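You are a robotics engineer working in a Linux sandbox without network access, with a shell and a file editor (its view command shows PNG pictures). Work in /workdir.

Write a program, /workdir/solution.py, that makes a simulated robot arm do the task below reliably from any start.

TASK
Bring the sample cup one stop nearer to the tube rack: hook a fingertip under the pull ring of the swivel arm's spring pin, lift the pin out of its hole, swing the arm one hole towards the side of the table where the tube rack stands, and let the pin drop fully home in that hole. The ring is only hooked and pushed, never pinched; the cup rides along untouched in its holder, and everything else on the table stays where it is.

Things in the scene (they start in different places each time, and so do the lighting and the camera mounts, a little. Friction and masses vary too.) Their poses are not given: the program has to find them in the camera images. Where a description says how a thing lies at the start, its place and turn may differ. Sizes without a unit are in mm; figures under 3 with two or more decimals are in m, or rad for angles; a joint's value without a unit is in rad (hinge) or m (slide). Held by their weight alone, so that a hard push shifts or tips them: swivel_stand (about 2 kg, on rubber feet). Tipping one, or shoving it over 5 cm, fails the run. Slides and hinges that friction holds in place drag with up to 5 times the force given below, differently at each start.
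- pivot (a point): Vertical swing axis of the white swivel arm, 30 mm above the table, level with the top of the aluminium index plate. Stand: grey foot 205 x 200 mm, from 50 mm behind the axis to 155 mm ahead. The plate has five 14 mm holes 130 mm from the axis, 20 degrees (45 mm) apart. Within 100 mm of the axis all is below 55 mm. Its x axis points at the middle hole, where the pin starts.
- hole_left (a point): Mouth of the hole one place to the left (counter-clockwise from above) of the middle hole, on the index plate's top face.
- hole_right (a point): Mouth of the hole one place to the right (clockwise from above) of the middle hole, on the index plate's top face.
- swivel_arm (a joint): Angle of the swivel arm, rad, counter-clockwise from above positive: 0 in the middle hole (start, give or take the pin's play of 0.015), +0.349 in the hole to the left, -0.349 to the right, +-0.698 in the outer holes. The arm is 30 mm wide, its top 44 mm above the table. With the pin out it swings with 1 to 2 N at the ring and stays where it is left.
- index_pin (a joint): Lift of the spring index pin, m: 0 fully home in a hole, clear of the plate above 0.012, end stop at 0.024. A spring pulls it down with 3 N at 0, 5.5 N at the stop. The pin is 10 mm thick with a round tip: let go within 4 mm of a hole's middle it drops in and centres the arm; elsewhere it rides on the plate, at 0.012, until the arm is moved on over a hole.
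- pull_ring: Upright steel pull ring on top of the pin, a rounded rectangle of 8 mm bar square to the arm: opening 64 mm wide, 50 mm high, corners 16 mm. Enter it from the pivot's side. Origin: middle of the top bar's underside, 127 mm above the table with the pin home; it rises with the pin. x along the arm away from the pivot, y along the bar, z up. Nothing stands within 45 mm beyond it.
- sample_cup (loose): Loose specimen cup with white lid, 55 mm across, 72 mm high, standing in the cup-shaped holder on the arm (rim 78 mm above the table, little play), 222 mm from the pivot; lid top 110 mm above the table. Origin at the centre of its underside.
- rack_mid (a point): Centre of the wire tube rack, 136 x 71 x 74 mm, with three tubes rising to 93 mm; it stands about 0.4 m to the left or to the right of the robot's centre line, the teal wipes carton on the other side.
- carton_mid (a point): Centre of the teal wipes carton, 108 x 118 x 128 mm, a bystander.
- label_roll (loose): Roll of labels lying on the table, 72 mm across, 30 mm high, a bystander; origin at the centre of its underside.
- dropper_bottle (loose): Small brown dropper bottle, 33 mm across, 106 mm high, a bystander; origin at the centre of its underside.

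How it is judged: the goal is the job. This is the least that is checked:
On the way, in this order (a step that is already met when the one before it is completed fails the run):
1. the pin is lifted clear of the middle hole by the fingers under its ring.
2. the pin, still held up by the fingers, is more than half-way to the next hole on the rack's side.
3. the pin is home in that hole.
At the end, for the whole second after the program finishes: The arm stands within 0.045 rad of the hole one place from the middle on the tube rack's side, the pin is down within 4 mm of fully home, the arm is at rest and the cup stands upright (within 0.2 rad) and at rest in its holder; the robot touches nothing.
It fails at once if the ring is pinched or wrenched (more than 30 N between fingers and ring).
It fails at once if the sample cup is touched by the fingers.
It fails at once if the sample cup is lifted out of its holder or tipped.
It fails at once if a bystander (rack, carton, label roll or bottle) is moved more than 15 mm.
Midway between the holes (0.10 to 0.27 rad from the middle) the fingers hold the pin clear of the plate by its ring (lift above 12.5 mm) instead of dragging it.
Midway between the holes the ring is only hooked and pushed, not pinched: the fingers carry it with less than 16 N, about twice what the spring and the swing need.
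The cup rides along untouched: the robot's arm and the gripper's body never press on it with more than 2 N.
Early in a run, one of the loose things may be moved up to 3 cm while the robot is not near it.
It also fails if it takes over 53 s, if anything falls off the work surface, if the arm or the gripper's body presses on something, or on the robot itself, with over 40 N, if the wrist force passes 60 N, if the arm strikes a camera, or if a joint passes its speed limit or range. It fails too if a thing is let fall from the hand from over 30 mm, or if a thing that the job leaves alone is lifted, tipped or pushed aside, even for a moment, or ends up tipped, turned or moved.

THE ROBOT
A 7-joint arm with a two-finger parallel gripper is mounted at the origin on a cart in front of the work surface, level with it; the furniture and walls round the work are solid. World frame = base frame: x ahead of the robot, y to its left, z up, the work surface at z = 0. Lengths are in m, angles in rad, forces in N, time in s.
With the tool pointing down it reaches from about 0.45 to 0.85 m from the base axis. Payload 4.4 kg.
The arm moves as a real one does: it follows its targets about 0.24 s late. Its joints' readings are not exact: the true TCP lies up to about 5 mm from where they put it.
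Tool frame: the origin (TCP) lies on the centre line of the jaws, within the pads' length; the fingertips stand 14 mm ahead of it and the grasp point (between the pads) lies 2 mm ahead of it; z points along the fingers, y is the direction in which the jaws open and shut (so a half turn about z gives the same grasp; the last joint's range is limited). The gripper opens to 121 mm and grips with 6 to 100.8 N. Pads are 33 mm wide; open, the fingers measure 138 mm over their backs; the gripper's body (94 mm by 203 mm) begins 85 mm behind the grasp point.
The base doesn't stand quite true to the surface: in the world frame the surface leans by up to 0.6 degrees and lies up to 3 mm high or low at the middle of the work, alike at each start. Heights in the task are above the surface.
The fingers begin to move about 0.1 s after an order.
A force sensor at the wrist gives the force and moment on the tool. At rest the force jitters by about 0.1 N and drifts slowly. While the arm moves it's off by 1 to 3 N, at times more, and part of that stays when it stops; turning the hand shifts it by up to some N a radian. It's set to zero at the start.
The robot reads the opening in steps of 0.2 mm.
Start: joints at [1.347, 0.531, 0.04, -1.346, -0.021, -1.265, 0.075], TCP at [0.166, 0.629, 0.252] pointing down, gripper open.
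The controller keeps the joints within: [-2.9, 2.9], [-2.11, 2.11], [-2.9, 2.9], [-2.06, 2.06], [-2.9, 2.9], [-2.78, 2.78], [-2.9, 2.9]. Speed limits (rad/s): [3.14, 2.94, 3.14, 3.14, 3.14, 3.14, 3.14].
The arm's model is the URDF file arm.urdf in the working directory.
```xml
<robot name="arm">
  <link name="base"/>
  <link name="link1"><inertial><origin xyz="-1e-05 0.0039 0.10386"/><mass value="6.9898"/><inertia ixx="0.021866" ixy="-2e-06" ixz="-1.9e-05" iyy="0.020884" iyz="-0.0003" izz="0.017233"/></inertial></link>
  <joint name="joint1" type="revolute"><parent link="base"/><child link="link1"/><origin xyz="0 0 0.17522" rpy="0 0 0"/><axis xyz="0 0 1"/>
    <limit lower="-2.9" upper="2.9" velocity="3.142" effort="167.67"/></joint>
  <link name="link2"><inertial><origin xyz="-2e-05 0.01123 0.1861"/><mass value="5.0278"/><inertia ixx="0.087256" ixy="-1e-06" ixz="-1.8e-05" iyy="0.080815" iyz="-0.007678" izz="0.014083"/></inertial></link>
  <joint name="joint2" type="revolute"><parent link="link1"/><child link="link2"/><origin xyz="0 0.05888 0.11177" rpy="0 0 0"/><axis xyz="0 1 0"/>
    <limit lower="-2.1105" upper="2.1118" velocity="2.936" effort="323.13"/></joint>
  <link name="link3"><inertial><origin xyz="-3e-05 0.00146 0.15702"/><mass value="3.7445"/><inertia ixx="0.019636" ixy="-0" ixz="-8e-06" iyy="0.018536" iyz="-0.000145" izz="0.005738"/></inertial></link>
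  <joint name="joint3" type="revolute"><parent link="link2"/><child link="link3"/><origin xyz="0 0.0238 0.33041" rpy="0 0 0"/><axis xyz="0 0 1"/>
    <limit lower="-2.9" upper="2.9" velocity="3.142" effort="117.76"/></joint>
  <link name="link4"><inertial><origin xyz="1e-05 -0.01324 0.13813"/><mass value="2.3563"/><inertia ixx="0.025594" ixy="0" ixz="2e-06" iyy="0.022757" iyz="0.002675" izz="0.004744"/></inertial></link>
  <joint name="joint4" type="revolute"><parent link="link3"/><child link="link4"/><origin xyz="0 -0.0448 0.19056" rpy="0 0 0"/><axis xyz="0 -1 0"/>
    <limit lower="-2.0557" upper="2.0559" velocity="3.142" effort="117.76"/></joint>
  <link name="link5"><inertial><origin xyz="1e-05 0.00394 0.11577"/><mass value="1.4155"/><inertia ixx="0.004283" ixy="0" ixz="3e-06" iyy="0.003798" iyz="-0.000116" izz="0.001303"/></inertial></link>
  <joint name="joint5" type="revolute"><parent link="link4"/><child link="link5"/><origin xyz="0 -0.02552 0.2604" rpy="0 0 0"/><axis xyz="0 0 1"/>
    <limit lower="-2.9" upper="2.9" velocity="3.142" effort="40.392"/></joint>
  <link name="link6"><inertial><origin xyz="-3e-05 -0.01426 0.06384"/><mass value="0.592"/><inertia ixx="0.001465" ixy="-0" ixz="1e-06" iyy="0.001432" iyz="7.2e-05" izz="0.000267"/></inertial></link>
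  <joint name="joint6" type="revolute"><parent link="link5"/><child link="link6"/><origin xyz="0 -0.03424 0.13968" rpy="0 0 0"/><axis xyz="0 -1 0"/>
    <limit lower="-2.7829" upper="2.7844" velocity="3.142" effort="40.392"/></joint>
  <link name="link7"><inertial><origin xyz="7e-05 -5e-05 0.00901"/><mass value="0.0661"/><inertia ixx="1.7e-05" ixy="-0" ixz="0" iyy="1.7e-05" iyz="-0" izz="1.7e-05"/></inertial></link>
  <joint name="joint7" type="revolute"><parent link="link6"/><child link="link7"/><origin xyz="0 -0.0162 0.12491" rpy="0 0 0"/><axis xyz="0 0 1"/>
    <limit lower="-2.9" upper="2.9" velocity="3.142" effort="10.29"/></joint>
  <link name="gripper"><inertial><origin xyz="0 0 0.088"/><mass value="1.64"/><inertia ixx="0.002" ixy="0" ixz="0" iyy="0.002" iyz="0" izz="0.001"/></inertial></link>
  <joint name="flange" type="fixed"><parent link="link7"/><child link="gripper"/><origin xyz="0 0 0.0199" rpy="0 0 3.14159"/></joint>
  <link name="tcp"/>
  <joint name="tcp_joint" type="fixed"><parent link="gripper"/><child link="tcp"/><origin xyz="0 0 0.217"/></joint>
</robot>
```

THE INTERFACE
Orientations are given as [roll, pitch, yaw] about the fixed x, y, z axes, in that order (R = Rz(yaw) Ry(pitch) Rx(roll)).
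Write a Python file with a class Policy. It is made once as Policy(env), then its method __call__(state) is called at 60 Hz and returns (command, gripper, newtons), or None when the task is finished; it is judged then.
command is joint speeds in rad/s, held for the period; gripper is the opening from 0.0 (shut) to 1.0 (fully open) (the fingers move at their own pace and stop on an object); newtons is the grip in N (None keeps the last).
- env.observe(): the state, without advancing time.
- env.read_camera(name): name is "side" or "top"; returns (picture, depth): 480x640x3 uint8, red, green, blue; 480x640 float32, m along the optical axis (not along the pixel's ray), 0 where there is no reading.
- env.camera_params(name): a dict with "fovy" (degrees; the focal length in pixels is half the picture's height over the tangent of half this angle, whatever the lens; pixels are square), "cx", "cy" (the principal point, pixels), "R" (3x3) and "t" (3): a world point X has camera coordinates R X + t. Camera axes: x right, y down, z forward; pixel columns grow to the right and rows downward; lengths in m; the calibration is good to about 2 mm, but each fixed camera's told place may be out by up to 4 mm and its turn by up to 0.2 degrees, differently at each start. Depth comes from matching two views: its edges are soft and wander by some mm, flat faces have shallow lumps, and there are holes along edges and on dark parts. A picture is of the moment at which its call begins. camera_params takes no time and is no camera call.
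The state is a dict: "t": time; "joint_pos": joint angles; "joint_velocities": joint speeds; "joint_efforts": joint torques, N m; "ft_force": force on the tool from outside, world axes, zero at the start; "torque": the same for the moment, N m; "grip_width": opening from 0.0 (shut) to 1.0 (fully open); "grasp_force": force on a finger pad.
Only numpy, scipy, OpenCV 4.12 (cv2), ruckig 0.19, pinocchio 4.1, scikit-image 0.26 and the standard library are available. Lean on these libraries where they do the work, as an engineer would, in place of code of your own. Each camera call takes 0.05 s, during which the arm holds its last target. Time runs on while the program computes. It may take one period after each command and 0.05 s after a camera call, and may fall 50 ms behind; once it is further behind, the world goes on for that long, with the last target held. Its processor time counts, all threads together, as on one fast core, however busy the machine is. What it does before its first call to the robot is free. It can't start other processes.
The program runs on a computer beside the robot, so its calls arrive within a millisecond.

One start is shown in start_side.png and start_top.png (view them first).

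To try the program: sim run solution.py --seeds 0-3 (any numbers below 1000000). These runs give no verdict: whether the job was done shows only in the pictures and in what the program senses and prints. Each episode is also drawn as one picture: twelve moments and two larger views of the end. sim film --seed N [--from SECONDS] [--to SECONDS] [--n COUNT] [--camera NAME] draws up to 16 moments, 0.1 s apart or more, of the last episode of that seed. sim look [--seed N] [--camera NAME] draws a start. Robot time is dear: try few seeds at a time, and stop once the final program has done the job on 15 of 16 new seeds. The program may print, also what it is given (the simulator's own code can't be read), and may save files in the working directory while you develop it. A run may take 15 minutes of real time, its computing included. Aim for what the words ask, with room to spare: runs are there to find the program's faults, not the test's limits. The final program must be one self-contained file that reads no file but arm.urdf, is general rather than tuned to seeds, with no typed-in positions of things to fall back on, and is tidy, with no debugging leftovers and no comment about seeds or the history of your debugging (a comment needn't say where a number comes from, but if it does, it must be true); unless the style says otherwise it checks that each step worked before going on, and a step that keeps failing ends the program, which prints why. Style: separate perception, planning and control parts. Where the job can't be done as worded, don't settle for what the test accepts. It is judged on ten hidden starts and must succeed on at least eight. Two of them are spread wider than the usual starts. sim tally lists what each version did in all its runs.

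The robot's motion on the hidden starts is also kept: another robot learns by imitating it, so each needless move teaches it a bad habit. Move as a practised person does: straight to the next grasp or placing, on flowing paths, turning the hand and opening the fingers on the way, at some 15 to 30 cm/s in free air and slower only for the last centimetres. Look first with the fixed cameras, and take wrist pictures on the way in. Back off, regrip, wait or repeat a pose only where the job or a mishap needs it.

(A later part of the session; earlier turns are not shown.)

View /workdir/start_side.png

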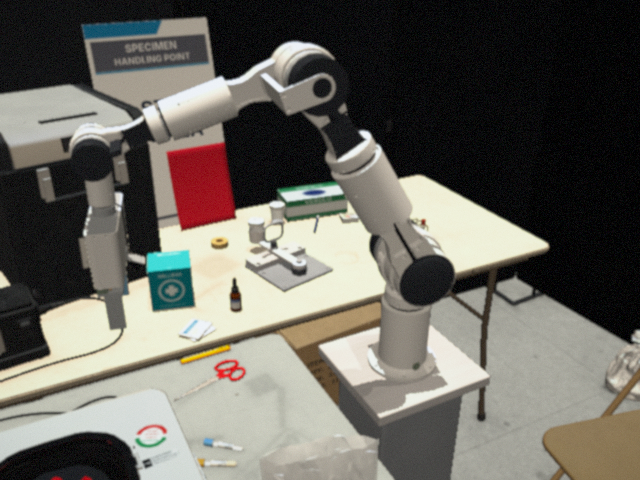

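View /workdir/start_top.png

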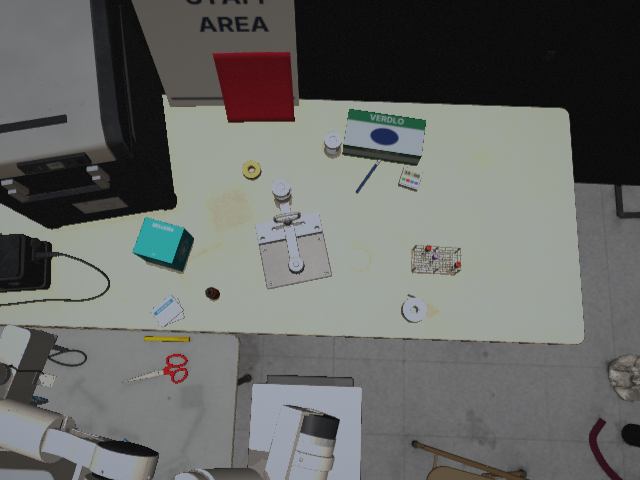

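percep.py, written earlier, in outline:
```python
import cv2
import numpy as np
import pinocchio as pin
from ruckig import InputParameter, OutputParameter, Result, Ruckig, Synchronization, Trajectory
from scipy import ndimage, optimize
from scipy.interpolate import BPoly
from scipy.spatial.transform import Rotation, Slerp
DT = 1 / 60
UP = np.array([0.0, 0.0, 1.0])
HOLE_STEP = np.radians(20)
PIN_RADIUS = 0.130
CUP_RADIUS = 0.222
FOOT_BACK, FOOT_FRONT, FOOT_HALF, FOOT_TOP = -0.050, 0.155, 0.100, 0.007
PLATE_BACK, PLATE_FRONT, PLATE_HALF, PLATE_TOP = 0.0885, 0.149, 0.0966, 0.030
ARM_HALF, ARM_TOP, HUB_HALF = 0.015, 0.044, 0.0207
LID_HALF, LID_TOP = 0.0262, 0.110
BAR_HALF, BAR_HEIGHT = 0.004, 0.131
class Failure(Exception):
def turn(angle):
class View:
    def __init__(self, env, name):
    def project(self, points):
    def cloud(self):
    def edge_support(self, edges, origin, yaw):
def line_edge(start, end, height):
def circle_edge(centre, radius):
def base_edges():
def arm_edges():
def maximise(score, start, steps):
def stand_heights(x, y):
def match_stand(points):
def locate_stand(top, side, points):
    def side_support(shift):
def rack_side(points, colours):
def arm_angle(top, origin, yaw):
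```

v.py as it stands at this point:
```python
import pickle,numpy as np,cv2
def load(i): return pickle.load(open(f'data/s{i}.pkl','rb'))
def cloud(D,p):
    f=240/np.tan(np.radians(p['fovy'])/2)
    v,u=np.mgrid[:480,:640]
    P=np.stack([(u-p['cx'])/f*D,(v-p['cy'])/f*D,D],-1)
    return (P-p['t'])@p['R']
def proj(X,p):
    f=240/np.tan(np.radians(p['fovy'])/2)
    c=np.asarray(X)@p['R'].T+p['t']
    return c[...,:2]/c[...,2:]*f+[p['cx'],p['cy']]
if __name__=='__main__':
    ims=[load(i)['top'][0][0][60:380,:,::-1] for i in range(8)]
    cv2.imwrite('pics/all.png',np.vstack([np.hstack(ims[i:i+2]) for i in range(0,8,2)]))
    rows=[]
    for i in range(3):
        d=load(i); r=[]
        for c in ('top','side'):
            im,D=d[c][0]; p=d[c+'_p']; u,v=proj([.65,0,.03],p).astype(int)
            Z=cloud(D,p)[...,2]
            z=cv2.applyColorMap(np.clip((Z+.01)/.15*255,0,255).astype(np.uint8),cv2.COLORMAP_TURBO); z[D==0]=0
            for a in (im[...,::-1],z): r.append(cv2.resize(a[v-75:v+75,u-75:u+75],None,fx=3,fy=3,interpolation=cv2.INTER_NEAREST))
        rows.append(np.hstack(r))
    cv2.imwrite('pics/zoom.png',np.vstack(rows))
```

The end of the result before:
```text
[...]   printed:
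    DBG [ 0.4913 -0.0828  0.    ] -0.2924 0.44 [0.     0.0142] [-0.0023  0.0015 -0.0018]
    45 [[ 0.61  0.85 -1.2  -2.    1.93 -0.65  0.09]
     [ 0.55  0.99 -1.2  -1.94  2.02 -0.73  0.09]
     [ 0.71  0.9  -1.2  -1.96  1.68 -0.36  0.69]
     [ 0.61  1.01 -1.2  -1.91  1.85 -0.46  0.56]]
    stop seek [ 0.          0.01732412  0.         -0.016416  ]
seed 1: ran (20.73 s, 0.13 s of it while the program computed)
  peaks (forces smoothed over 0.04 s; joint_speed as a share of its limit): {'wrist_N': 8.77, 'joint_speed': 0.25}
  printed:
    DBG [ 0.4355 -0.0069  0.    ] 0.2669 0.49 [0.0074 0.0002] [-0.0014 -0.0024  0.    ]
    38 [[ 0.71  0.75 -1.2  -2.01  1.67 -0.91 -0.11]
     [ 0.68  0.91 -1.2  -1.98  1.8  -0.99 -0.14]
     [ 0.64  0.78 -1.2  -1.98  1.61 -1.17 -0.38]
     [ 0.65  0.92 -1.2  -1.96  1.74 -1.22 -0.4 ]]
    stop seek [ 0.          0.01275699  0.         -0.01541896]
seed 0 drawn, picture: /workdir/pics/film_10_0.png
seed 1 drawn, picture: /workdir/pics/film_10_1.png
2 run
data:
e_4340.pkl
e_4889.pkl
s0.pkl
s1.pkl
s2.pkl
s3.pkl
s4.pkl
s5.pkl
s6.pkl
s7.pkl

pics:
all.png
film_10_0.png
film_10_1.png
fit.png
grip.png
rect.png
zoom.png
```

```bash
cd /workdir; python3 -c "import matplotlib; print(matplotlib.__version__)"; cat > a1.py <<'E'
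import sys,pickle
from percep import *
from v import proj
np.set_printoptions(precision=1,suppress=True,linewidth=200,floatmode='fixed')
m=pin.buildModelFromUrdf('arm.urdf'); d=m.createData(); F=m.getFrameId('tcp')
def fk(q): pin.framesForwardKinematics(m,d,q); return d.oMf[F].copy()
rows=[]
for f in sys.argv[1:]:
    E=pickle.load(open(f,'rb')); print(f)
    for k,l in enumerate(E['log']):
        if k%(30 if l['ph'] in('','out') else 10): continue
        tip=fk(l['joint_pos']).act(np.array([0,.0605,.014])); p=turn(-E['yaw'])@(tip-E['o']); th=np.arctan2(p[1],p[0]); R=turn(-E['yaw']-th)
        print('%5.2f %5s'%(l['t'],l['ph']),l['c'][[0,1,3]]*1e3,np.array([th*130,np.hypot(*p[:2])*1e3-130,p[2]*1e3-131]),'F',R@l['ft_force'],'T*10',R@l['torque']*10)
    class Env:
        def read_camera(s,n): return E['pics']['out'][n]
        def camera_params(s,n): return E['p'][n]
    print('angle',arm_angle(View(Env(),'top'),E['o'],E['yaw']))
    for c in('side','top'):
        u,v=proj(E['o']+turn(E['yaw'])@[.13,0,.1],E['p'][c]).astype(int)
        rows.append(np.hstack([cv2.resize(p[c][0][v-45:v+35,u-40:u+40,::-1],None,fx=4,fy=4,interpolation=cv2.INTER_CUBIC) for p in E['pics'].values()]))
cv2.imwrite('pics/e.png',np.vstack(rows))
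E
python3 a1.py data/e_4889.pkl data/e_4340.pkl
```

View /workdir/pics/e.png

View /workdir/pics/film_10_1.png

```text
data/e_4889.pkl
 0.00       [0.0 0.0 0.0] [289.6 613.2 108.8] F [0.0 0.0 0.0] T*10 [-0.0  0.0 -0.1]
 0.73       [0.0 0.0 0.0] [289.5 611.7 107.7] F [ 0.4  0.6 -0.1] T*10 [ 0.0 -0.3 -0.1]
 1.23       [0.0 0.0 0.0] [288.0 578.3  80.1] F [ 0.7  0.0 -0.3] T*10 [-1.0  0.3 -0.0]
 1.73       [0.0 0.0 0.0] [284.2 501.9  24.3] F [ 0.8 -2.1 -0.2] T*10 [-2.8  2.1 -0.1]
 2.23       [0.0 0.0 0.0] [272.9 395.2 -29.6] F [ 0.4 -0.9  0.3] T*10 [-2.1  5.5 -0.2]
 2.73       [0.0 0.0 0.0] [243.2 248.4 -56.3] F [ 0.6 -2.2 -3.6] T*10 [3.8 7.0 0.9]
 3.23       [0.0 0.0 0.0] [183.7  77.4 -45.6] F [-3.1 -3.7 -1.3] T*10 [ 5.4  7.8 -1.2]
 3.73       [0.0 0.0 0.0] [ 73.9 -17.5 -17.0] F [-1.5 -3.4  0.3] T*10 [ 3.1 10.7 -1.2]
 4.23   pre [ -0.0 -22.6  -1.4] [  6.3 -23.2  -2.5] F [ 0.5 -4.0  0.3] T*10 [-0.7 11.6 -1.2]
 4.40   pre [ -0.0 -22.6  -1.4] [  2.3 -22.8  -1.5] F [-0.5 -3.1 -0.2] T*10 [-0.7 11.9 -1.1]
 4.57   pre [ -0.0 -22.6  -1.4] [  1.0 -22.6  -1.2] F [ 0.4 -3.0 -0.1] T*10 [-0.8 11.7 -1.0]
 4.73   pre [ -0.0 -22.6  -1.4] [  0.4 -22.6  -1.2] F [ 0.2 -3.1  0.1] T*10 [-0.8 11.8 -0.9]
 4.90   pre [ -0.0 -22.6  -1.4] [  0.2 -22.6  -1.1] F [ 0.1 -2.9 -0.2] T*10 [-1.0 11.7 -0.9]
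 5.17   ins [  0.0 -21.1  -2.7] [  0.1 -22.6  -1.1] F [-0.0 -3.5 -0.1] T*10 [-1.0 11.9 -0.9]
 5.33   ins [  0.0 -16.1  -7.1] [ -0.8 -22.1  -2.1] F [-0.2 -3.1 -0.3] T*10 [-1.1 12.0 -0.9]
 5.50   ins [  0.0 -11.1 -11.5] [ -0.5 -18.3  -5.4] F [-0.3 -3.6 -0.1] T*10 [-0.7 11.7 -0.8]
 5.67   ins [  0.0  -6.1 -15.9] [ -0.4 -13.4  -9.4] F [ 0.9 -2.8  0.6] T*10 [-0.9 11.6 -0.8]
 5.83   ins [  0.0  -1.2 -20.2] [ -0.2  -8.4 -13.6] F [ 0.5 -3.1 -0.3] T*10 [-0.9 11.8 -0.5]
 6.00   ins [  0.0   3.8 -24.6] [ -0.1  -3.4 -17.8] F [ 0.7 -2.1  0.6] T*10 [-1.0 11.8 -0.7]
 6.17   ins [  0.0   8.8 -29.0] [ -0.0   1.6 -22.2] F [-0.2 -3.2  0.6] T*10 [-0.9 11.7 -0.7]
 6.33   ins [  0.0  13.8 -33.4] [ -0.0   6.6 -26.5] F [-0.2 -3.4  0.6] T*10 [-0.9 11.7 -0.8]
 6.50   ins [  0.0  17.3 -36.4] [  0.0  11.6 -30.9] F [-0.6 -3.4 -0.1] T*10 [-1.0 11.7 -0.9]
 6.67   ins [  0.0  17.3 -36.4] [ -0.2  15.4 -34.6] F [ 0.8 -2.8 -0.3] T*10 [-0.8 11.7 -0.7]
 6.83   ins [  0.0  17.3 -36.4] [ -0.1  16.8 -35.6] F [-0.2 -2.9 -0.0] T*10 [-0.8 11.9 -0.8]
 7.00   ins [  0.0  17.3 -36.4] [  0.1  17.3 -35.7] F [-0.3 -2.5 -0.0] T*10 [-0.8 11.8 -0.9]
 7.17  seek [  0.0  17.3 -36.2] [  0.1  17.4 -35.9] F [-0.2 -2.7  0.2] T*10 [-0.9 11.8 -0.7]
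 7.43  seek [  0.0  17.3 -33.7] [  0.2  17.5 -35.9] F [ 0.0 -2.8 -0.1] T*10 [-1.0 11.7 -0.9]
 7.60  seek [  0.0  17.3 -31.2] [ -0.2  17.4 -34.6] F [ 0.3 -2.7 -0.4] T*10 [-1.0 11.8 -0.8]
 7.77  seek [  0.0  17.3 -28.7] [ -0.5  17.5 -32.0] F [ 0.2 -2.6 -0.1] T*10 [-0.7 11.7 -0.7]
 7.93  seek [  0.0  17.3 -26.2] [ -0.2  17.5 -29.4] F [ 0.3 -2.2  0.0] T*10 [-1.0 11.7 -0.9]
 8.10  seek [  0.0  17.3 -23.7] [  0.0  17.4 -26.9] F [ 0.4 -2.4  0.3] T*10 [-1.0 11.7 -0.7]
 8.27  seek [  0.0  17.3 -21.2] [  0.1  17.4 -24.5] F [ 0.1 -2.9  0.0] T*10 [-1.0 11.7 -1.0]
 8.43  seek [  0.0  17.3 -18.7] [  0.0  17.4 -22.0] F [-0.2 -3.6  0.1] T*10 [-0.9 11.8 -1.0]
 8.60  lift [  0.0  17.3 -16.2] [  0.0  17.3 -19.5] F [ 0.5 -3.0 -4.0] T*10 [-0.8 15.7 -0.8]
 8.77  lift [  0.0  17.3 -13.7] [ -0.0  17.0 -17.3] F [ 0.6 -2.6 -3.9] T*10 [-0.3 16.6 -0.7]
 8.93  lift [  0.0  17.3 -11.3] [ -0.1  17.0 -14.8] F [-1.4 -3.1 -3.8] T*10 [-0.5 17.8 -0.5]
 9.10  lift [ 0.0 17.3 -8.8] [ -0.1  17.1 -12.3] F [-1.6 -3.2 -4.2] T*10 [-0.8 19.2 -0.8]
 9.27  lift [ 0.0 17.3 -6.3] [-0.1 17.1 -9.8] F [-1.3 -2.8 -3.9] T*10 [-0.7 20.3 -0.6]
 9.43  lift [ 0.0 17.3 -3.9] [-0.1 17.1 -7.3] F [-2.1 -3.0 -4.4] T*10 [-0.8 21.5 -1.0]
 9.60  lift [ 0.0 17.3 -1.4] [-0.1 17.2 -4.8] F [-1.8 -3.5 -4.1] T*10 [-1.2 22.4 -1.1]
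 9.77  lift [ 0.0 17.3 -1.4] [-0.1 17.2 -2.5] F [-3.1 -3.5 -4.7] T*10 [-1.8 23.4 -1.3]
 9.93  lift [ 0.0 17.3 -1.4] [-0.1 17.2 -1.5] F [-3.3 -3.6 -4.8] T*10 [-1.8 23.8 -1.6]
10.10  lift [ 0.0 17.3 -1.4] [-0.1 17.2 -1.3] F [-3.3 -3.8 -4.5] T*10 [-2.1 24.4 -1.4]
10.27  lift [ 0.0 17.3 -1.4] [-0.1 17.2 -1.3] F [-3.4 -3.8 -4.9] T*10 [-2.2 24.7 -1.8]
10.43  lift [ 0.0 17.3 -1.4] [-0.0 17.3 -1.2] F [-3.4 -4.1 -4.8] T*10 [-2.4 25.2 -1.8]
10.60  lift [ 0.0 17.3 -1.4] [-0.0 17.3 -1.2] F [-3.5 -3.9 -4.4] T*10 [-2.7 25.5 -2.0]
10.87 swing [-4.2 17.3 -1.4] [-0.2 17.3 -1.1] F [-4.5 -3.0 -4.7] T*10 [-0.3 26.2 -0.5]
11.03 swing [-8.3 17.3 -1.4] [-1.0 17.4 -1.0] F [-4.7 -0.0 -5.0] T*10 [ 5.6 28.2  3.7]
11.20 swing [-12.5  17.3  -1.4] [-4.1 17.4 -0.8] F [-5.6  0.8 -5.6] T*10 [ 5.4 27.4  3.4]
11.37 swing [-16.7  17.3  -1.4] [-8.0 17.5 -0.8] F [-4.5 -0.1 -4.9] T*10 [ 5.5 26.1  3.4]
11.53 swing [-20.8  17.3  -1.4] [-11.9  17.5  -0.8] F [-3.8  0.1 -4.9] T*10 [ 5.6 25.4  3.6]
11.70 swing [-25.0  17.3  -1.4] [-15.9  17.5  -0.7] F [-3.2 -0.1 -4.7] T*10 [ 5.7 24.7  3.5]
11.87 swing [-29.1  17.3  -1.4] [-20.6  17.5  -0.9] F [-3.0 -0.1 -5.0] T*10 [ 6.2 22.6  3.8]
12.03 swing [-33.3  17.3  -1.4] [-25.6  17.5  -1.2] F [-0.8  0.0 -5.7] T*10 [ 6.1 20.3  3.7]
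12.20 swing [-37.5  17.3  -1.4] [-29.8  17.5  -1.3] F [-0.3  0.6 -4.2] T*10 [ 6.5 20.0  3.9]
12.37 swing [-41.6  17.3  -1.4] [-33.9  17.5  -1.3] F [-1.0  1.4 -5.3] T*10 [ 6.5 19.8  3.8]
12.53 swing [-45.4  17.3  -1.4] [-38.0  17.5  -1.3] F [-1.5  2.0 -4.4] T*10 [ 5.5 19.9  3.5]
12.70 swing [-45.4  17.3  -1.4] [-41.6  17.5  -1.3] F [-0.3  0.3 -4.9] T*10 [ 6.4 19.6  3.7]
12.87 swing [-45.4  17.3  -1.4] [-43.7  17.2  -1.5] F [-0.4  0.5 -4.7] T*10 [ 5.6 19.3  3.3]
13.03 swing [-45.4  17.3  -1.4] [-44.6  17.3  -1.4] F [-0.0  0.6 -4.6] T*10 [ 5.6 19.3  3.4]
13.20 swing [-45.4  17.3  -1.4] [-45.1  17.3  -1.2] F [-0.6  0.7 -4.5] T*10 [ 5.6 20.0  3.3]
13.47   low [-45.4  17.3  -2.2] [-45.2  17.4  -1.1] F [-1.0  0.5 -4.9] T*10 [ 5.5 20.1  3.3]
13.63   low [-45.4  17.3  -4.6] [-45.2  17.5  -1.4] F [-1.8 -0.6 -4.9] T*10 [ 4.0 22.4  2.2]
13.80   low [-45.4  17.3  -7.1] [-45.1  17.6  -3.0] F [-1.7 -1.7 -4.2] T*10 [ 2.2 22.1  1.4]
13.97   low [-45.4  17.3  -9.6] [-45.1  17.5  -5.4] F [-2.3 -1.3 -3.6] T*10 [ 2.7 21.1  1.6]
14.13   low [-45.4  17.3 -12.1] [-45.1  17.5  -7.9] F [-1.8 -0.2 -4.1] T*10 [ 3.8 20.9  2.4]
14.30   low [-45.4  17.3 -14.6] [-45.2  17.6 -10.3] F [-2.1 -0.3 -2.3] T*10 [ 3.5 19.7  2.1]
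14.47   low [-45.4  17.3 -17.1] [-45.6  17.6 -12.9] F [-1.0 -1.3 -2.3] T*10 [ 2.0 18.7  1.1]
14.63   low [-45.4  17.3 -19.5] [-45.7  17.6 -15.4] F [-0.9 -2.0 -2.5] T*10 [ 1.3 17.8  0.7]
14.80   low [-45.4  17.3 -22.0] [-45.7  17.6 -17.8] F [-0.9 -2.1 -1.6] T*10 [ 0.7 16.9  0.3]
14.97   low [-45.4  17.3 -24.5] [-46.0  18.1 -19.8] F [ 0.6 -3.1  0.5] T*10 [-1.0 11.4 -1.0]
15.13   low [-45.4  17.3 -27.0] [-45.9  18.0 -22.3] F [-0.2 -3.3  0.2] T*10 [-1.2 11.7 -1.0]
15.30   low [-45.4  17.3 -29.5] [-45.8  17.8 -24.9] F [ 0.8 -3.1 -0.0] T*10 [-0.9 11.4 -1.0]
15.47   low [-45.4  17.3 -31.9] [-45.7  17.7 -27.5] F [ 0.6 -3.1 -0.1] T*10 [-1.1 11.7 -0.7]
15.63   low [-45.4  17.3 -34.4] [-45.7  17.6 -30.0] F [ 1.3 -2.7  0.0] T*10 [-1.1 11.3 -0.9]
15.80   low [-45.4  17.3 -36.4] [-45.4  17.5 -32.8] F [ 0.5 -2.5 -0.2] T*10 [-0.8 11.7 -0.8]
15.97   low [-45.4  17.3 -36.4] [-45.4  17.4 -35.1] F [ 0.4 -2.4 -0.3] T*10 [-0.9 11.8 -0.8]
16.13   low [-45.4  17.3 -36.4] [-45.3  17.4 -35.8] F [ 0.4 -2.8  0.1] T*10 [-0.9 11.6 -0.8]
16.30   low [-45.4  17.3 -36.4] [-45.3  17.4 -35.9] F [ 0.7 -2.8 -0.0] T*10 [-1.0 11.7 -0.7]
16.73   out [-45.4   7.9 -27.0] [-46.1  15.2 -34.7] F [ 0.4 -2.4 -0.0] T*10 [-1.1 11.6 -1.0]
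17.23   out [-45.4  -9.8  -9.3] [-45.0  -1.3 -17.6] F [ 1.3 -3.3  0.1] T*10 [-0.8 11.6 -0.9]
17.73   out [-45.4 -21.6  15.5] [-45.3 -18.6   0.4] F [-0.3 -2.9 -0.6] T*10 [-1.0 12.0 -0.9]
18.23   out [-45.4 -21.6  54.6] [-46.2 -22.8  34.8] F [ 0.9 -4.4 -0.6] T*10 [-1.0 11.6 -1.0]
18.73   out [-45.4 -21.6  62.5] [-45.6 -22.2  61.1] F [ 0.3 -2.8  0.1] T*10 [-1.1 11.6 -0.8]
DBG base [ 0.5 -0.1 -0.3]
angle -0.25199999999999956
data/e_4340.pkl
 0.00       [0.0 0.0 0.0] [211.8 526.8 107.0] F [0.0 0.0 0.0] T*10 [-0.1 -0.0  0.0]
 0.73       [0.0 0.0 0.0] [211.7 524.9 106.0] F [ 0.8  0.4 -1.0] T*10 [ 0.2 -0.2  0.1]
 1.23       [0.0 0.0 0.0] [209.9 488.0  82.5] F [1.2 0.4 0.2] T*10 [-0.9 -0.2 -0.0]
 1.73       [0.0 0.0 0.0] [206.3 402.6  35.0] F [ 1.3  0.3 -1.0] T*10 [-3.0  0.9  0.0]
 2.23       [0.0 0.0 0.0] [199.7 294.0 -10.5] F [ 0.3 -2.7 -1.5] T*10 [-3.5  4.3 -0.1]
 2.73       [0.0 0.0 0.0] [178.9 178.9 -32.6] F [-0.8  1.6  1.4] T*10 [-0.4  7.0 -0.3]
 3.23       [0.0 0.0 0.0] [130.6  60.9 -27.5] F [ 1.0  0.7 -2.8] T*10 [ 2.7  8.1 -0.4]
 3.73       [0.0 0.0 0.0] [51.6 -9.8 -9.1] F [-0.1  1.7 -1.3] T*10 [ 1.7  9.6 -0.6]
 4.23   pre [ -0.0 -22.6   1.4] [  4.8 -22.0   0.7] F [-1.2  1.1 -1.1] T*10 [ 0.1 10.5 -0.3]
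 4.40   pre [ -0.0 -22.6   1.4] [  1.7 -22.3   1.4] F [-1.7  2.0 -0.4] T*10 [-0.1 10.4 -0.3]
 4.57   pre [ -0.0 -22.6   1.4] [  0.7 -22.4   1.6] F [-1.3  1.8 -1.0] T*10 [-0.1 10.4 -0.2]
 4.73   pre [ -0.0 -22.6   1.4] [  0.3 -22.5   1.6] F [-1.5  1.7 -0.8] T*10 [-0.2 10.4 -0.3]
 4.90   pre [ -0.0 -22.6   1.4] [  0.1 -22.5   1.6] F [-1.5  1.8 -0.5] T*10 [-0.1 10.5 -0.3]
 5.17   ins [  0.0 -21.3  -0.1] [  0.0 -22.6   1.7] F [-1.5  1.9 -0.8] T*10 [-0.1 10.4 -0.3]
 5.33   ins [  0.0 -16.9  -5.1] [ -0.6 -22.0   0.6] F [-1.8  1.9 -0.4] T*10 [-0.3 10.2 -0.3]
 5.50   ins [  0.0 -12.5 -10.0] [ -0.2 -19.0  -3.2] F [-1.7  1.3 -0.5] T*10 [ 0.0 10.4 -0.3]
 5.67   ins [  0.0  -8.0 -15.0] [ -0.2 -14.6  -7.8] F [-1.5  1.4 -0.8] T*10 [-0.1 10.5 -0.2]
 5.83   ins [  0.0  -3.6 -19.9] [ -0.2 -10.1 -12.5] F [-1.3  1.7 -0.5] T*10 [-0.2 10.4 -0.2]
 6.00   ins [  0.0   0.8 -24.9] [ -0.1  -5.6 -17.3] F [-2.7  1.2 -0.2] T*10 [-0.1 10.5 -0.3]
 6.17   ins [  0.0   5.2 -29.8] [ -0.0  -1.2 -22.2] F [-1.5  1.5 -0.7] T*10 [-0.0 10.5 -0.3]
 6.33   ins [  0.0   9.7 -34.8] [ -0.0   3.3 -27.1] F [-1.8  2.1 -1.3] T*10 [-0.0 10.5 -0.3]
 6.50   ins [  0.0  12.8 -38.3] [ -0.0   7.7 -32.1] F [-1.1  1.1 -1.0] T*10 [-0.0 10.4 -0.2]
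 6.67   ins [  0.0  12.8 -38.3] [ -0.1  11.0 -36.3] F [-1.5  1.7 -0.1] T*10 [-0.1 10.5 -0.3]
 6.83   ins [  0.0  12.8 -38.3] [ -0.0  12.3 -37.4] F [-1.3  2.0 -1.1] T*10 [-0.2 10.4 -0.3]
 7.00   ins [  0.0  12.8 -38.3] [  0.0  12.8 -37.6] F [-1.0  1.9 -0.6] T*10 [-0.0 10.3 -0.2]
 7.17  seek [  0.0  12.8 -38.0] [  0.0  12.9 -37.7] F [-1.2  1.7 -0.6] T*10 [-0.1 10.5 -0.3]
 7.43  seek [  0.0  12.8 -35.5] [  0.0  13.0 -37.7] F [-1.1  1.8 -0.4] T*10 [-0.1 10.4 -0.2]
 7.60  seek [  0.0  12.8 -33.0] [ -0.4  12.7 -36.4] F [-1.3  1.8 -0.8] T*10 [-0.2 10.6 -0.4]
 7.77  seek [  0.0  12.8 -30.6] [ -0.4  12.8 -33.8] F [-1.2  1.3  0.1] T*10 [-0.3 10.2 -0.4]
 7.93  seek [  0.0  12.8 -28.1] [ -0.2  12.9 -31.3] F [-1.4  1.4 -0.3] T*10 [-0.1 10.5 -0.3]
 8.10  seek [  0.0  12.8 -25.6] [ -0.0  12.9 -28.8] F [-1.6  1.9 -0.2] T*10 [-0.2 10.4 -0.1]
 8.27  seek [  0.0  12.8 -23.1] [  0.0  12.9 -26.4] F [-1.7  2.0 -1.0] T*10 [-0.0 10.4 -0.2]
 8.43  seek [  0.0  12.8 -20.6] [  0.0  12.9 -23.9] F [-1.2  2.1 -0.9] T*10 [-0.1 10.5 -0.3]
 8.60  seek [  0.0  12.8 -18.1] [ -0.0  12.8 -21.4] F [-1.6  2.5 -1.0] T*10 [-0.1 10.4 -0.2]
 8.77  seek [  0.0  12.8 -15.7] [ -0.0  12.8 -19.0] F [-1.0  1.7 -0.9] T*10 [-0.1 10.7 -0.4]
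 8.93  lift [  0.0  12.8 -13.2] [ -0.1  12.1 -16.9] F [-2.8  1.9 -4.7] T*10 [-0.2 15.8 -0.5]
 9.10  lift [  0.0  12.8 -10.7] [ -0.1  12.2 -14.4] F [-3.4  1.3 -4.6] T*10 [-0.2 18.2 -0.3]
 9.27  lift [ 0.0 12.8 -8.3] [ -0.1  12.3 -11.9] F [-3.9  2.0 -4.8] T*10 [-0.1 20.1 -0.4]
 9.43  lift [ 0.0 12.8 -5.8] [-0.1 12.3 -9.4] F [-4.7  1.7 -4.9] T*10 [-0.3 22.0 -0.5]
 9.60  lift [ 0.0 12.8 -3.4] [-0.1 12.4 -6.9] F [-5.3  2.0 -4.7] T*10 [-0.6 23.5 -0.7]
 9.77  lift [ 0.0 12.8 -0.9] [-0.1 12.4 -4.4] F [-6.0  1.5 -4.7] T*10 [-0.8 25.1 -0.8]
 9.93  lift [ 0.0 12.8 -0.4] [-0.1 12.5 -2.0] F [-6.5  1.6 -5.7] T*10 [-0.9 26.5 -1.0]
10.10  lift [ 0.0 12.8 -0.4] [-0.1 12.4 -0.7] F [-6.5  1.2 -5.8] T*10 [-0.9 26.4 -1.0]
10.27  lift [ 0.0 12.8 -0.4] [-0.1 12.4 -0.3] F [-6.2  1.1 -5.7] T*10 [-0.9 26.2 -0.8]
10.43  lift [ 0.0 12.8 -0.4] [-0.1 12.4 -0.3] F [-6.3  1.2 -5.3] T*10 [-0.8 26.2 -0.8]
10.60  lift [ 0.0 12.8 -0.4] [-0.1 12.4 -0.2] F [-6.2  1.0 -5.6] T*10 [-0.8 26.2 -0.7]
10.77  lift [ 0.0 12.8 -0.4] [-0.1 12.4 -0.2] F [-6.2  1.0 -5.7] T*10 [-0.9 26.2 -0.8]
11.03 swing [ 3.3 12.8 -0.4] [-0.1 12.4 -0.2] F [-6.4  1.5 -5.4] T*10 [-0.2 26.3 -0.6]
11.20 swing [ 7.5 12.8 -0.4] [ 1.9 12.4 -0.2] F [-7.3 -0.0 -5.1] T*10 [-3.8 27.7 -2.3]
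11.37 swing [11.7 12.8 -0.4] [ 5.5 12.3  0.1] F [-6.8 -0.1 -5.0] T*10 [-4.2 28.8 -2.3]
11.53 swing [15.8 12.8 -0.4] [ 9.4 12.2  0.1] F [-8.2 -1.2 -5.6] T*10 [-4.2 29.8 -2.4]
11.70 swing [20.0 12.8 -0.4] [13.4 12.1  0.1] F [-8.7 -0.2 -6.5] T*10 [-4.2 30.3 -2.5]
11.87 swing [24.1 12.8 -0.4] [17.5 12.4  0.2] F [-7.8 -0.1 -5.1] T*10 [-4.3 28.4 -2.4]
12.03 swing [28.3 12.8 -0.4] [21.6 12.4  0.2] F [-6.8 -0.9 -5.4] T*10 [-4.2 28.6 -2.4]
12.20 swing [32.5 12.8 -0.4] [25.7 12.4  0.2] F [-7.1  0.4 -5.2] T*10 [-4.1 28.7 -2.5]
12.37 swing [36.6 12.8 -0.4] [29.8 12.4  0.2] F [-7.7 -0.4 -6.0] T*10 [-4.1 28.8 -2.3]
12.53 swing [40.8 12.8 -0.4] [33.9 12.4  0.2] F [-7.5 -0.2 -5.0] T*10 [-4.3 28.7 -2.2]
12.70 swing [45.0 12.8 -0.4] [38.0 12.4  0.2] F [-7.6 -0.1 -4.2] T*10 [-4.1 28.6 -2.4]
12.87 swing [45.4 12.8 -0.4] [41.9 12.4  0.2] F [-6.7 -0.2 -5.9] T*10 [-3.8 28.5 -2.2]
13.03 swing [45.4 12.8 -0.4] [43.8 12.4  0.2] F [-7.3 -0.0 -5.0] T*10 [-3.7 28.7 -2.0]
13.20 swing [45.4 12.8 -0.4] [44.4 12.4  0.2] F [-7.6  0.0 -5.2] T*10 [-3.3 28.8 -2.1]
13.37 swing [45.4 12.8 -0.4] [44.6 12.4  0.2] F [-6.9  0.0 -5.2] T*10 [-3.5 28.8 -2.1]
13.53   low [45.4 12.8 -0.7] [44.6 12.4  0.2] F [-7.1  0.2 -5.1] T*10 [-3.5 28.8 -2.0]
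13.80   low [45.4 12.8 -3.2] [44.7 12.3 -0.0] F [-6.5 -0.2 -5.5] T*10 [-3.3 27.5 -2.1]
13.97   low [45.4 12.8 -5.6] [44.6 12.5 -1.4] F [-8.1  1.3 -5.5] T*10 [-1.5 30.5 -1.3]
14.13   low [45.4 12.8 -8.1] [44.6 12.5 -3.7] F [-8.0  1.1 -5.1] T*10 [-1.5 30.0 -1.3]
14.30   low [ 45.4  12.8 -10.6] [44.6 12.5 -6.1] F [-8.0  1.0 -4.9] T*10 [-1.6 29.8 -1.4]
14.47   low [ 45.4  12.8 -13.1] [44.6 12.6 -8.6] F [-7.9  1.8 -5.1] T*10 [-1.5 29.6 -1.4]
14.63   low [ 45.4  12.8 -15.6] [ 44.6  12.6 -11.1] F [-7.7  1.0 -4.6] T*10 [-1.3 29.4 -1.4]
14.80   low [ 45.4  12.8 -18.1] [ 44.6  12.6 -13.5] F [-7.9  0.8 -4.3] T*10 [-1.7 29.3 -1.5]
14.97   low [ 45.4  12.8 -20.6] [ 44.6  12.7 -16.0] F [-8.4  1.0 -3.7] T*10 [-1.7 29.2 -1.5]
15.13   low [ 45.4  12.8 -23.1] [ 44.7  13.0 -18.3] F [-8.0  1.0 -0.3] T*10 [-1.1 25.3 -0.8]
15.30   low [ 45.4  12.8 -25.6] [ 44.9  14.5 -20.1] F [-3.9  1.9 -1.1] T*10 [-0.8 16.2 -0.9]
15.47   low [ 45.4  12.8 -28.0] [ 45.3  14.8 -22.8] F [-1.2  1.4 -0.6] T*10 [-0.1 10.2 -0.1]
15.63   low [ 45.4  12.8 -30.5] [ 45.3  13.6 -26.1] F [-1.5  1.7 -1.1] T*10 [-0.0 10.5 -0.2]
15.80   low [ 45.4  12.8 -33.0] [ 45.3  13.1 -28.9] F [-0.9  1.8 -1.3] T*10 [ 0.0 10.3 -0.3]
15.97   low [ 45.4  12.8 -35.5] [ 45.3  12.9 -31.4] F [-1.3  1.9 -0.3] T*10 [ 0.0 10.5 -0.3]
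16.13   low [ 45.4  12.8 -38.0] [ 45.3  12.9 -34.0] F [-1.6  1.8 -0.8] T*10 [-0.1 10.4 -0.3]
16.30   low [ 45.4  12.8 -38.3] [ 45.3  12.8 -36.4] F [-0.7  2.3 -0.7] T*10 [ 0.1 10.5 -0.2]
16.47   low [ 45.4  12.8 -38.3] [ 45.3  12.8 -37.5] F [-1.0  1.7 -0.7] T*10 [-0.2 10.4 -0.3]
16.63   low [ 45.4  12.8 -38.3] [ 45.3  12.9 -37.7] F [-0.9  1.7 -0.7] T*10 [-0.1 10.4 -0.2]
17.23   out [ 45.4   1.0 -23.2] [ 45.7   8.2 -32.1] F [-0.7  1.5 -1.1] T*10 [ 0.0 10.5 -0.2]
17.73   out [ 45.4 -14.4  -3.5] [ 45.5  -6.7 -12.7] F [ 0.0  2.2 -0.6] T*10 [-0.0 10.5 -0.0]
18.23   out [ 45.4 -21.1  27.3] [ 45.4 -20.9   9.3] F [-1.2  2.0 -0.4] T*10 [ 0.0 10.8 -0.2]
18.73   out [ 45.4 -21.1  65.1] [ 45.9 -20.9  47.5] F [-1.9  1.1 -0.4] T*10 [ 0.1 10.3 -0.3]
19.23   out [ 45.4 -21.1  65.1] [ 45.5 -21.2  64.5] F [-1.0  1.2 -0.8] T*10 [-0.1 10.6 -0.3]
DBG base [ 0.4 -0.0  0.3]
angle 0.29600000000000093
Traceback (most recent call last):
  File "<string>", line 1, in <module>
    import matplotlib; print(matplotlib.__version__)
    ^^^^^^^^^^^^^^^^^
ModuleNotFoundError: No module named 'matplotlib'
```

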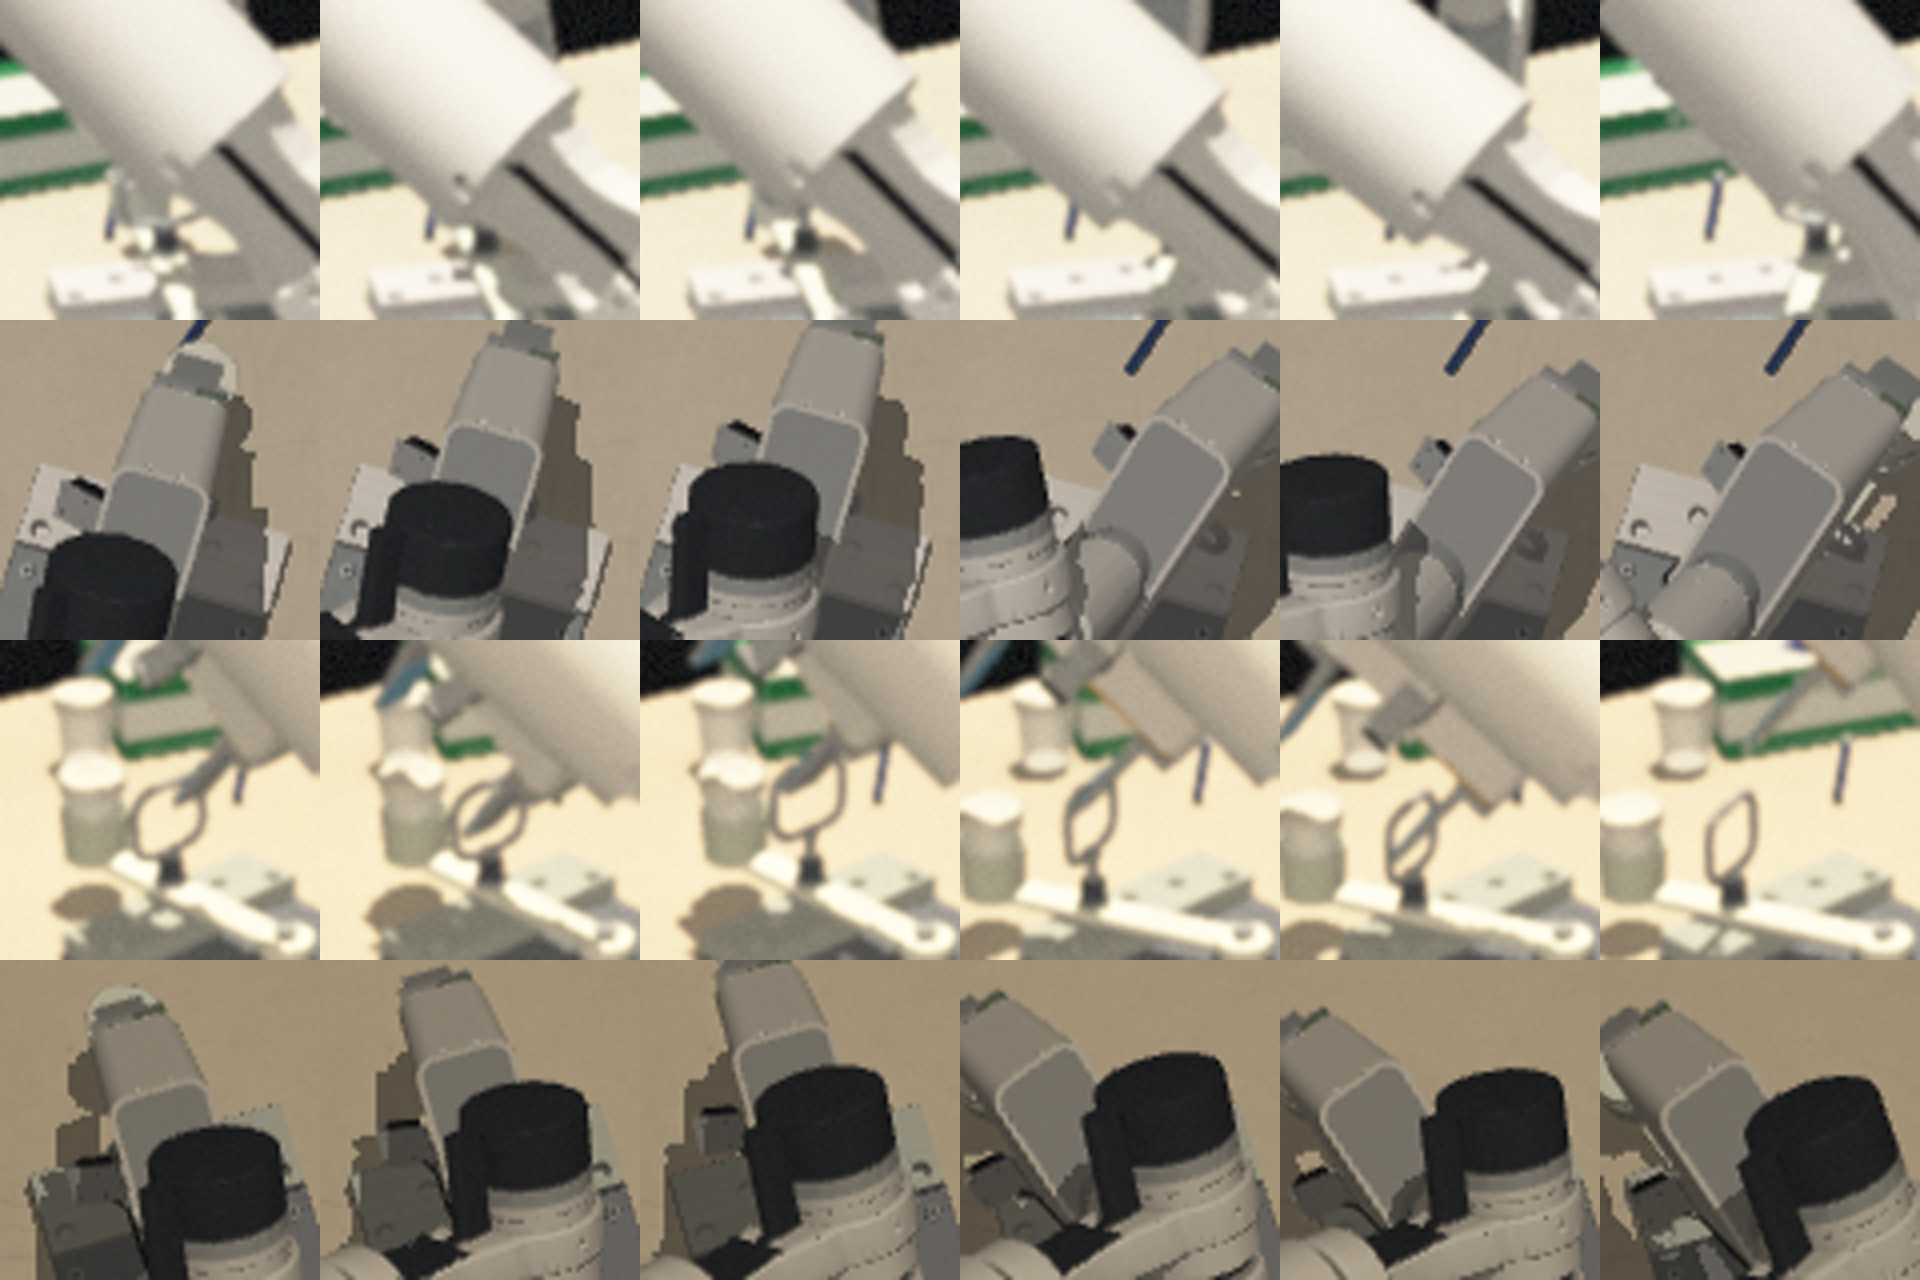

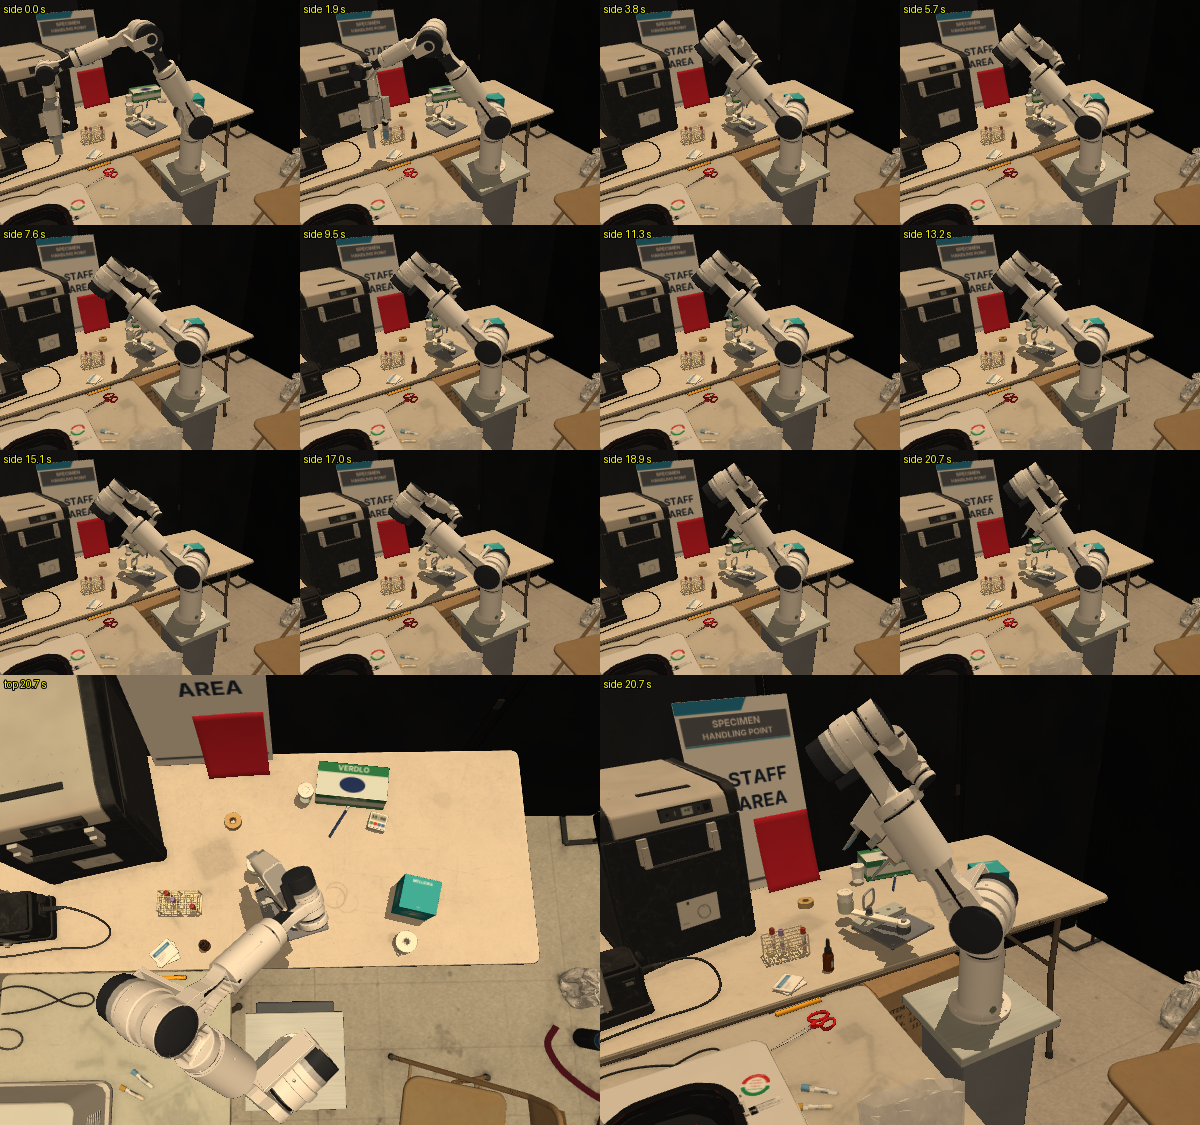

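```bash
cd /workdir; cat > a2.py <<'E'
import sys,pickle
from percep import *
np.set_printoptions(precision=3,suppress=True,linewidth=200)
m=pin.buildModelFromUrdf('arm.urdf'); d=m.createData(); F=m.getFrameId('tcp')
def fk(q): pin.framesForwardKinematics(m,d,q); return d.oMf[F].copy()
for f in sys.argv[1:]:
    E=pickle.load(open(f,'rb')); L=E['log']
    print([(l['ph'],round(l['grasp_force'],1),round(l['grip_width'],3)) for l in L[400::50]])
    W=np.array([np.r_[fk(l['joint_pos']).rotation.T@l['ft_force'],fk(l['joint_pos']).rotation.T@l['torque']] for l in L]); ph=np.array([l['ph'] for l in L])
    b=W[ph=='ins'].mean(0); print('bias',b,'sd',W[ph=='ins'].std(0)); print('after',W[ph=='low'][-40:].mean(0)-b)
    print(np.array([w.mean(0) for w in np.array_split(W[(ph=='lift')|(ph=='swing')]-b,12)]))
    x=W[ph=='ins'][:,0]; x=x-x.mean(); print('acf',[round(np.mean(x[k:]*x[:len(x)-k])/x.var(),2) for k in range(6)])
E
python3 a2.py data/e_4889.pkl data/e_4340.pkl
```

```text
[('ins', 0.0, 1.0), ('seek', 0.0, 1.0), ('lift', 1.4, 1.0), ('lift', 2.6, 1.0), ('lift', 3.1, 1.0), ('swing', 3.3, 1.0), ('swing', 2.2, 1.0), ('swing', 2.1, 1.0), ('low', 2.3, 1.0), ('low', 1.2, 1.0), ('low', 0.0, 1.0), ('out', 0.0, 1.0), ('out', 0.0, 1.0), ('out', 0.0, 1.0)]
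bias [ 3.067 -0.115 -0.044 -1.178  0.124 -0.004] sd [0.385 0.436 0.306 0.009 0.009 0.008]
after [-0.415 -0.332  0.446  0.012 -0.006 -0.005]
[[-0.111  2.953  2.619 -0.49  -0.048  0.023]
 [ 0.093  4.023  1.928 -0.796 -0.016  0.017]
 [ 0.332  5.004  1.797 -1.047  0.044  0.002]
 [ 0.622  5.651  1.217 -1.22   0.114 -0.016]
 [ 0.867  5.894  0.866 -1.313  0.168 -0.032]
 [-0.326  6.457  0.544 -1.458 -0.096  0.016]
 [-3.094  7.272  0.262 -1.547 -0.718  0.126]
 [-3.099  6.106  1.264 -1.343 -0.739  0.132]
 [-3.596  4.54   2.91  -0.945 -0.802  0.169]
 [-4.242  4.325  2.651 -0.811 -0.802  0.172]
 [-3.74   3.945  2.912 -0.778 -0.766  0.166]
 [-3.65   3.633  3.153 -0.788 -0.746  0.16 ]]
acf [np.float64(1.0), np.float64(0.61), np.float64(0.43), np.float64(0.37), np.float64(0.28), np.float64(0.23)]
[('ins', 0.0, 1.0), ('seek', 0.0, 1.0), ('seek', 0.1, 1.0), ('lift', 3.0, 1.0), ('lift', 3.5, 1.0), ('swing', 4.0, 1.0), ('swing', 4.0, 1.0), ('swing', 4.0, 1.0), ('low', 4.3, 1.0), ('low', 3.9, 1.0), ('low', 0.0, 1.0), ('low', 0.0, 1.0), ('out', 0.0, 1.0), ('out', 0.0, 1.0), ('out', 0.0, 1.0)]
bias [-1.876  1.501 -0.351 -1.043  0.023  0.012] sd [0.366 0.42  0.346 0.008 0.01  0.009]
after [ 0.042 -0.282  0.162 -0.002 -0.005  0.   ]
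[[ 0.296  3.4    2.027 -0.631  0.014  0.011]
 [ 0.089  5.016  1.33  -1.102  0.037  0.01 ]
 [ 0.439  6.496  0.637 -1.473  0.079  0.004]
 [ 0.703  7.013  0.811 -1.598  0.107 -0.001]
 [ 0.682  6.87   0.883 -1.581  0.094 -0.003]
 [ 1.199  7.05   0.666 -1.619  0.216 -0.022]
 [ 2.063  7.943  0.164 -1.868  0.448 -0.081]
 [ 2.331  7.93  -0.105 -1.857  0.449 -0.081]
 [ 2.182  7.542  0.64  -1.822  0.44  -0.078]
 [ 2.008  7.26  -0.363 -1.824  0.44  -0.078]
 [ 1.938  7.326  0.199 -1.83   0.38  -0.068]
 [ 1.689  7.386  0.142 -1.836  0.357 -0.056]]
acf [np.float64(1.0), np.float64(0.53), np.float64(0.25), np.float64(0.07), np.float64(-0.11), np.float64(-0.12)]
```

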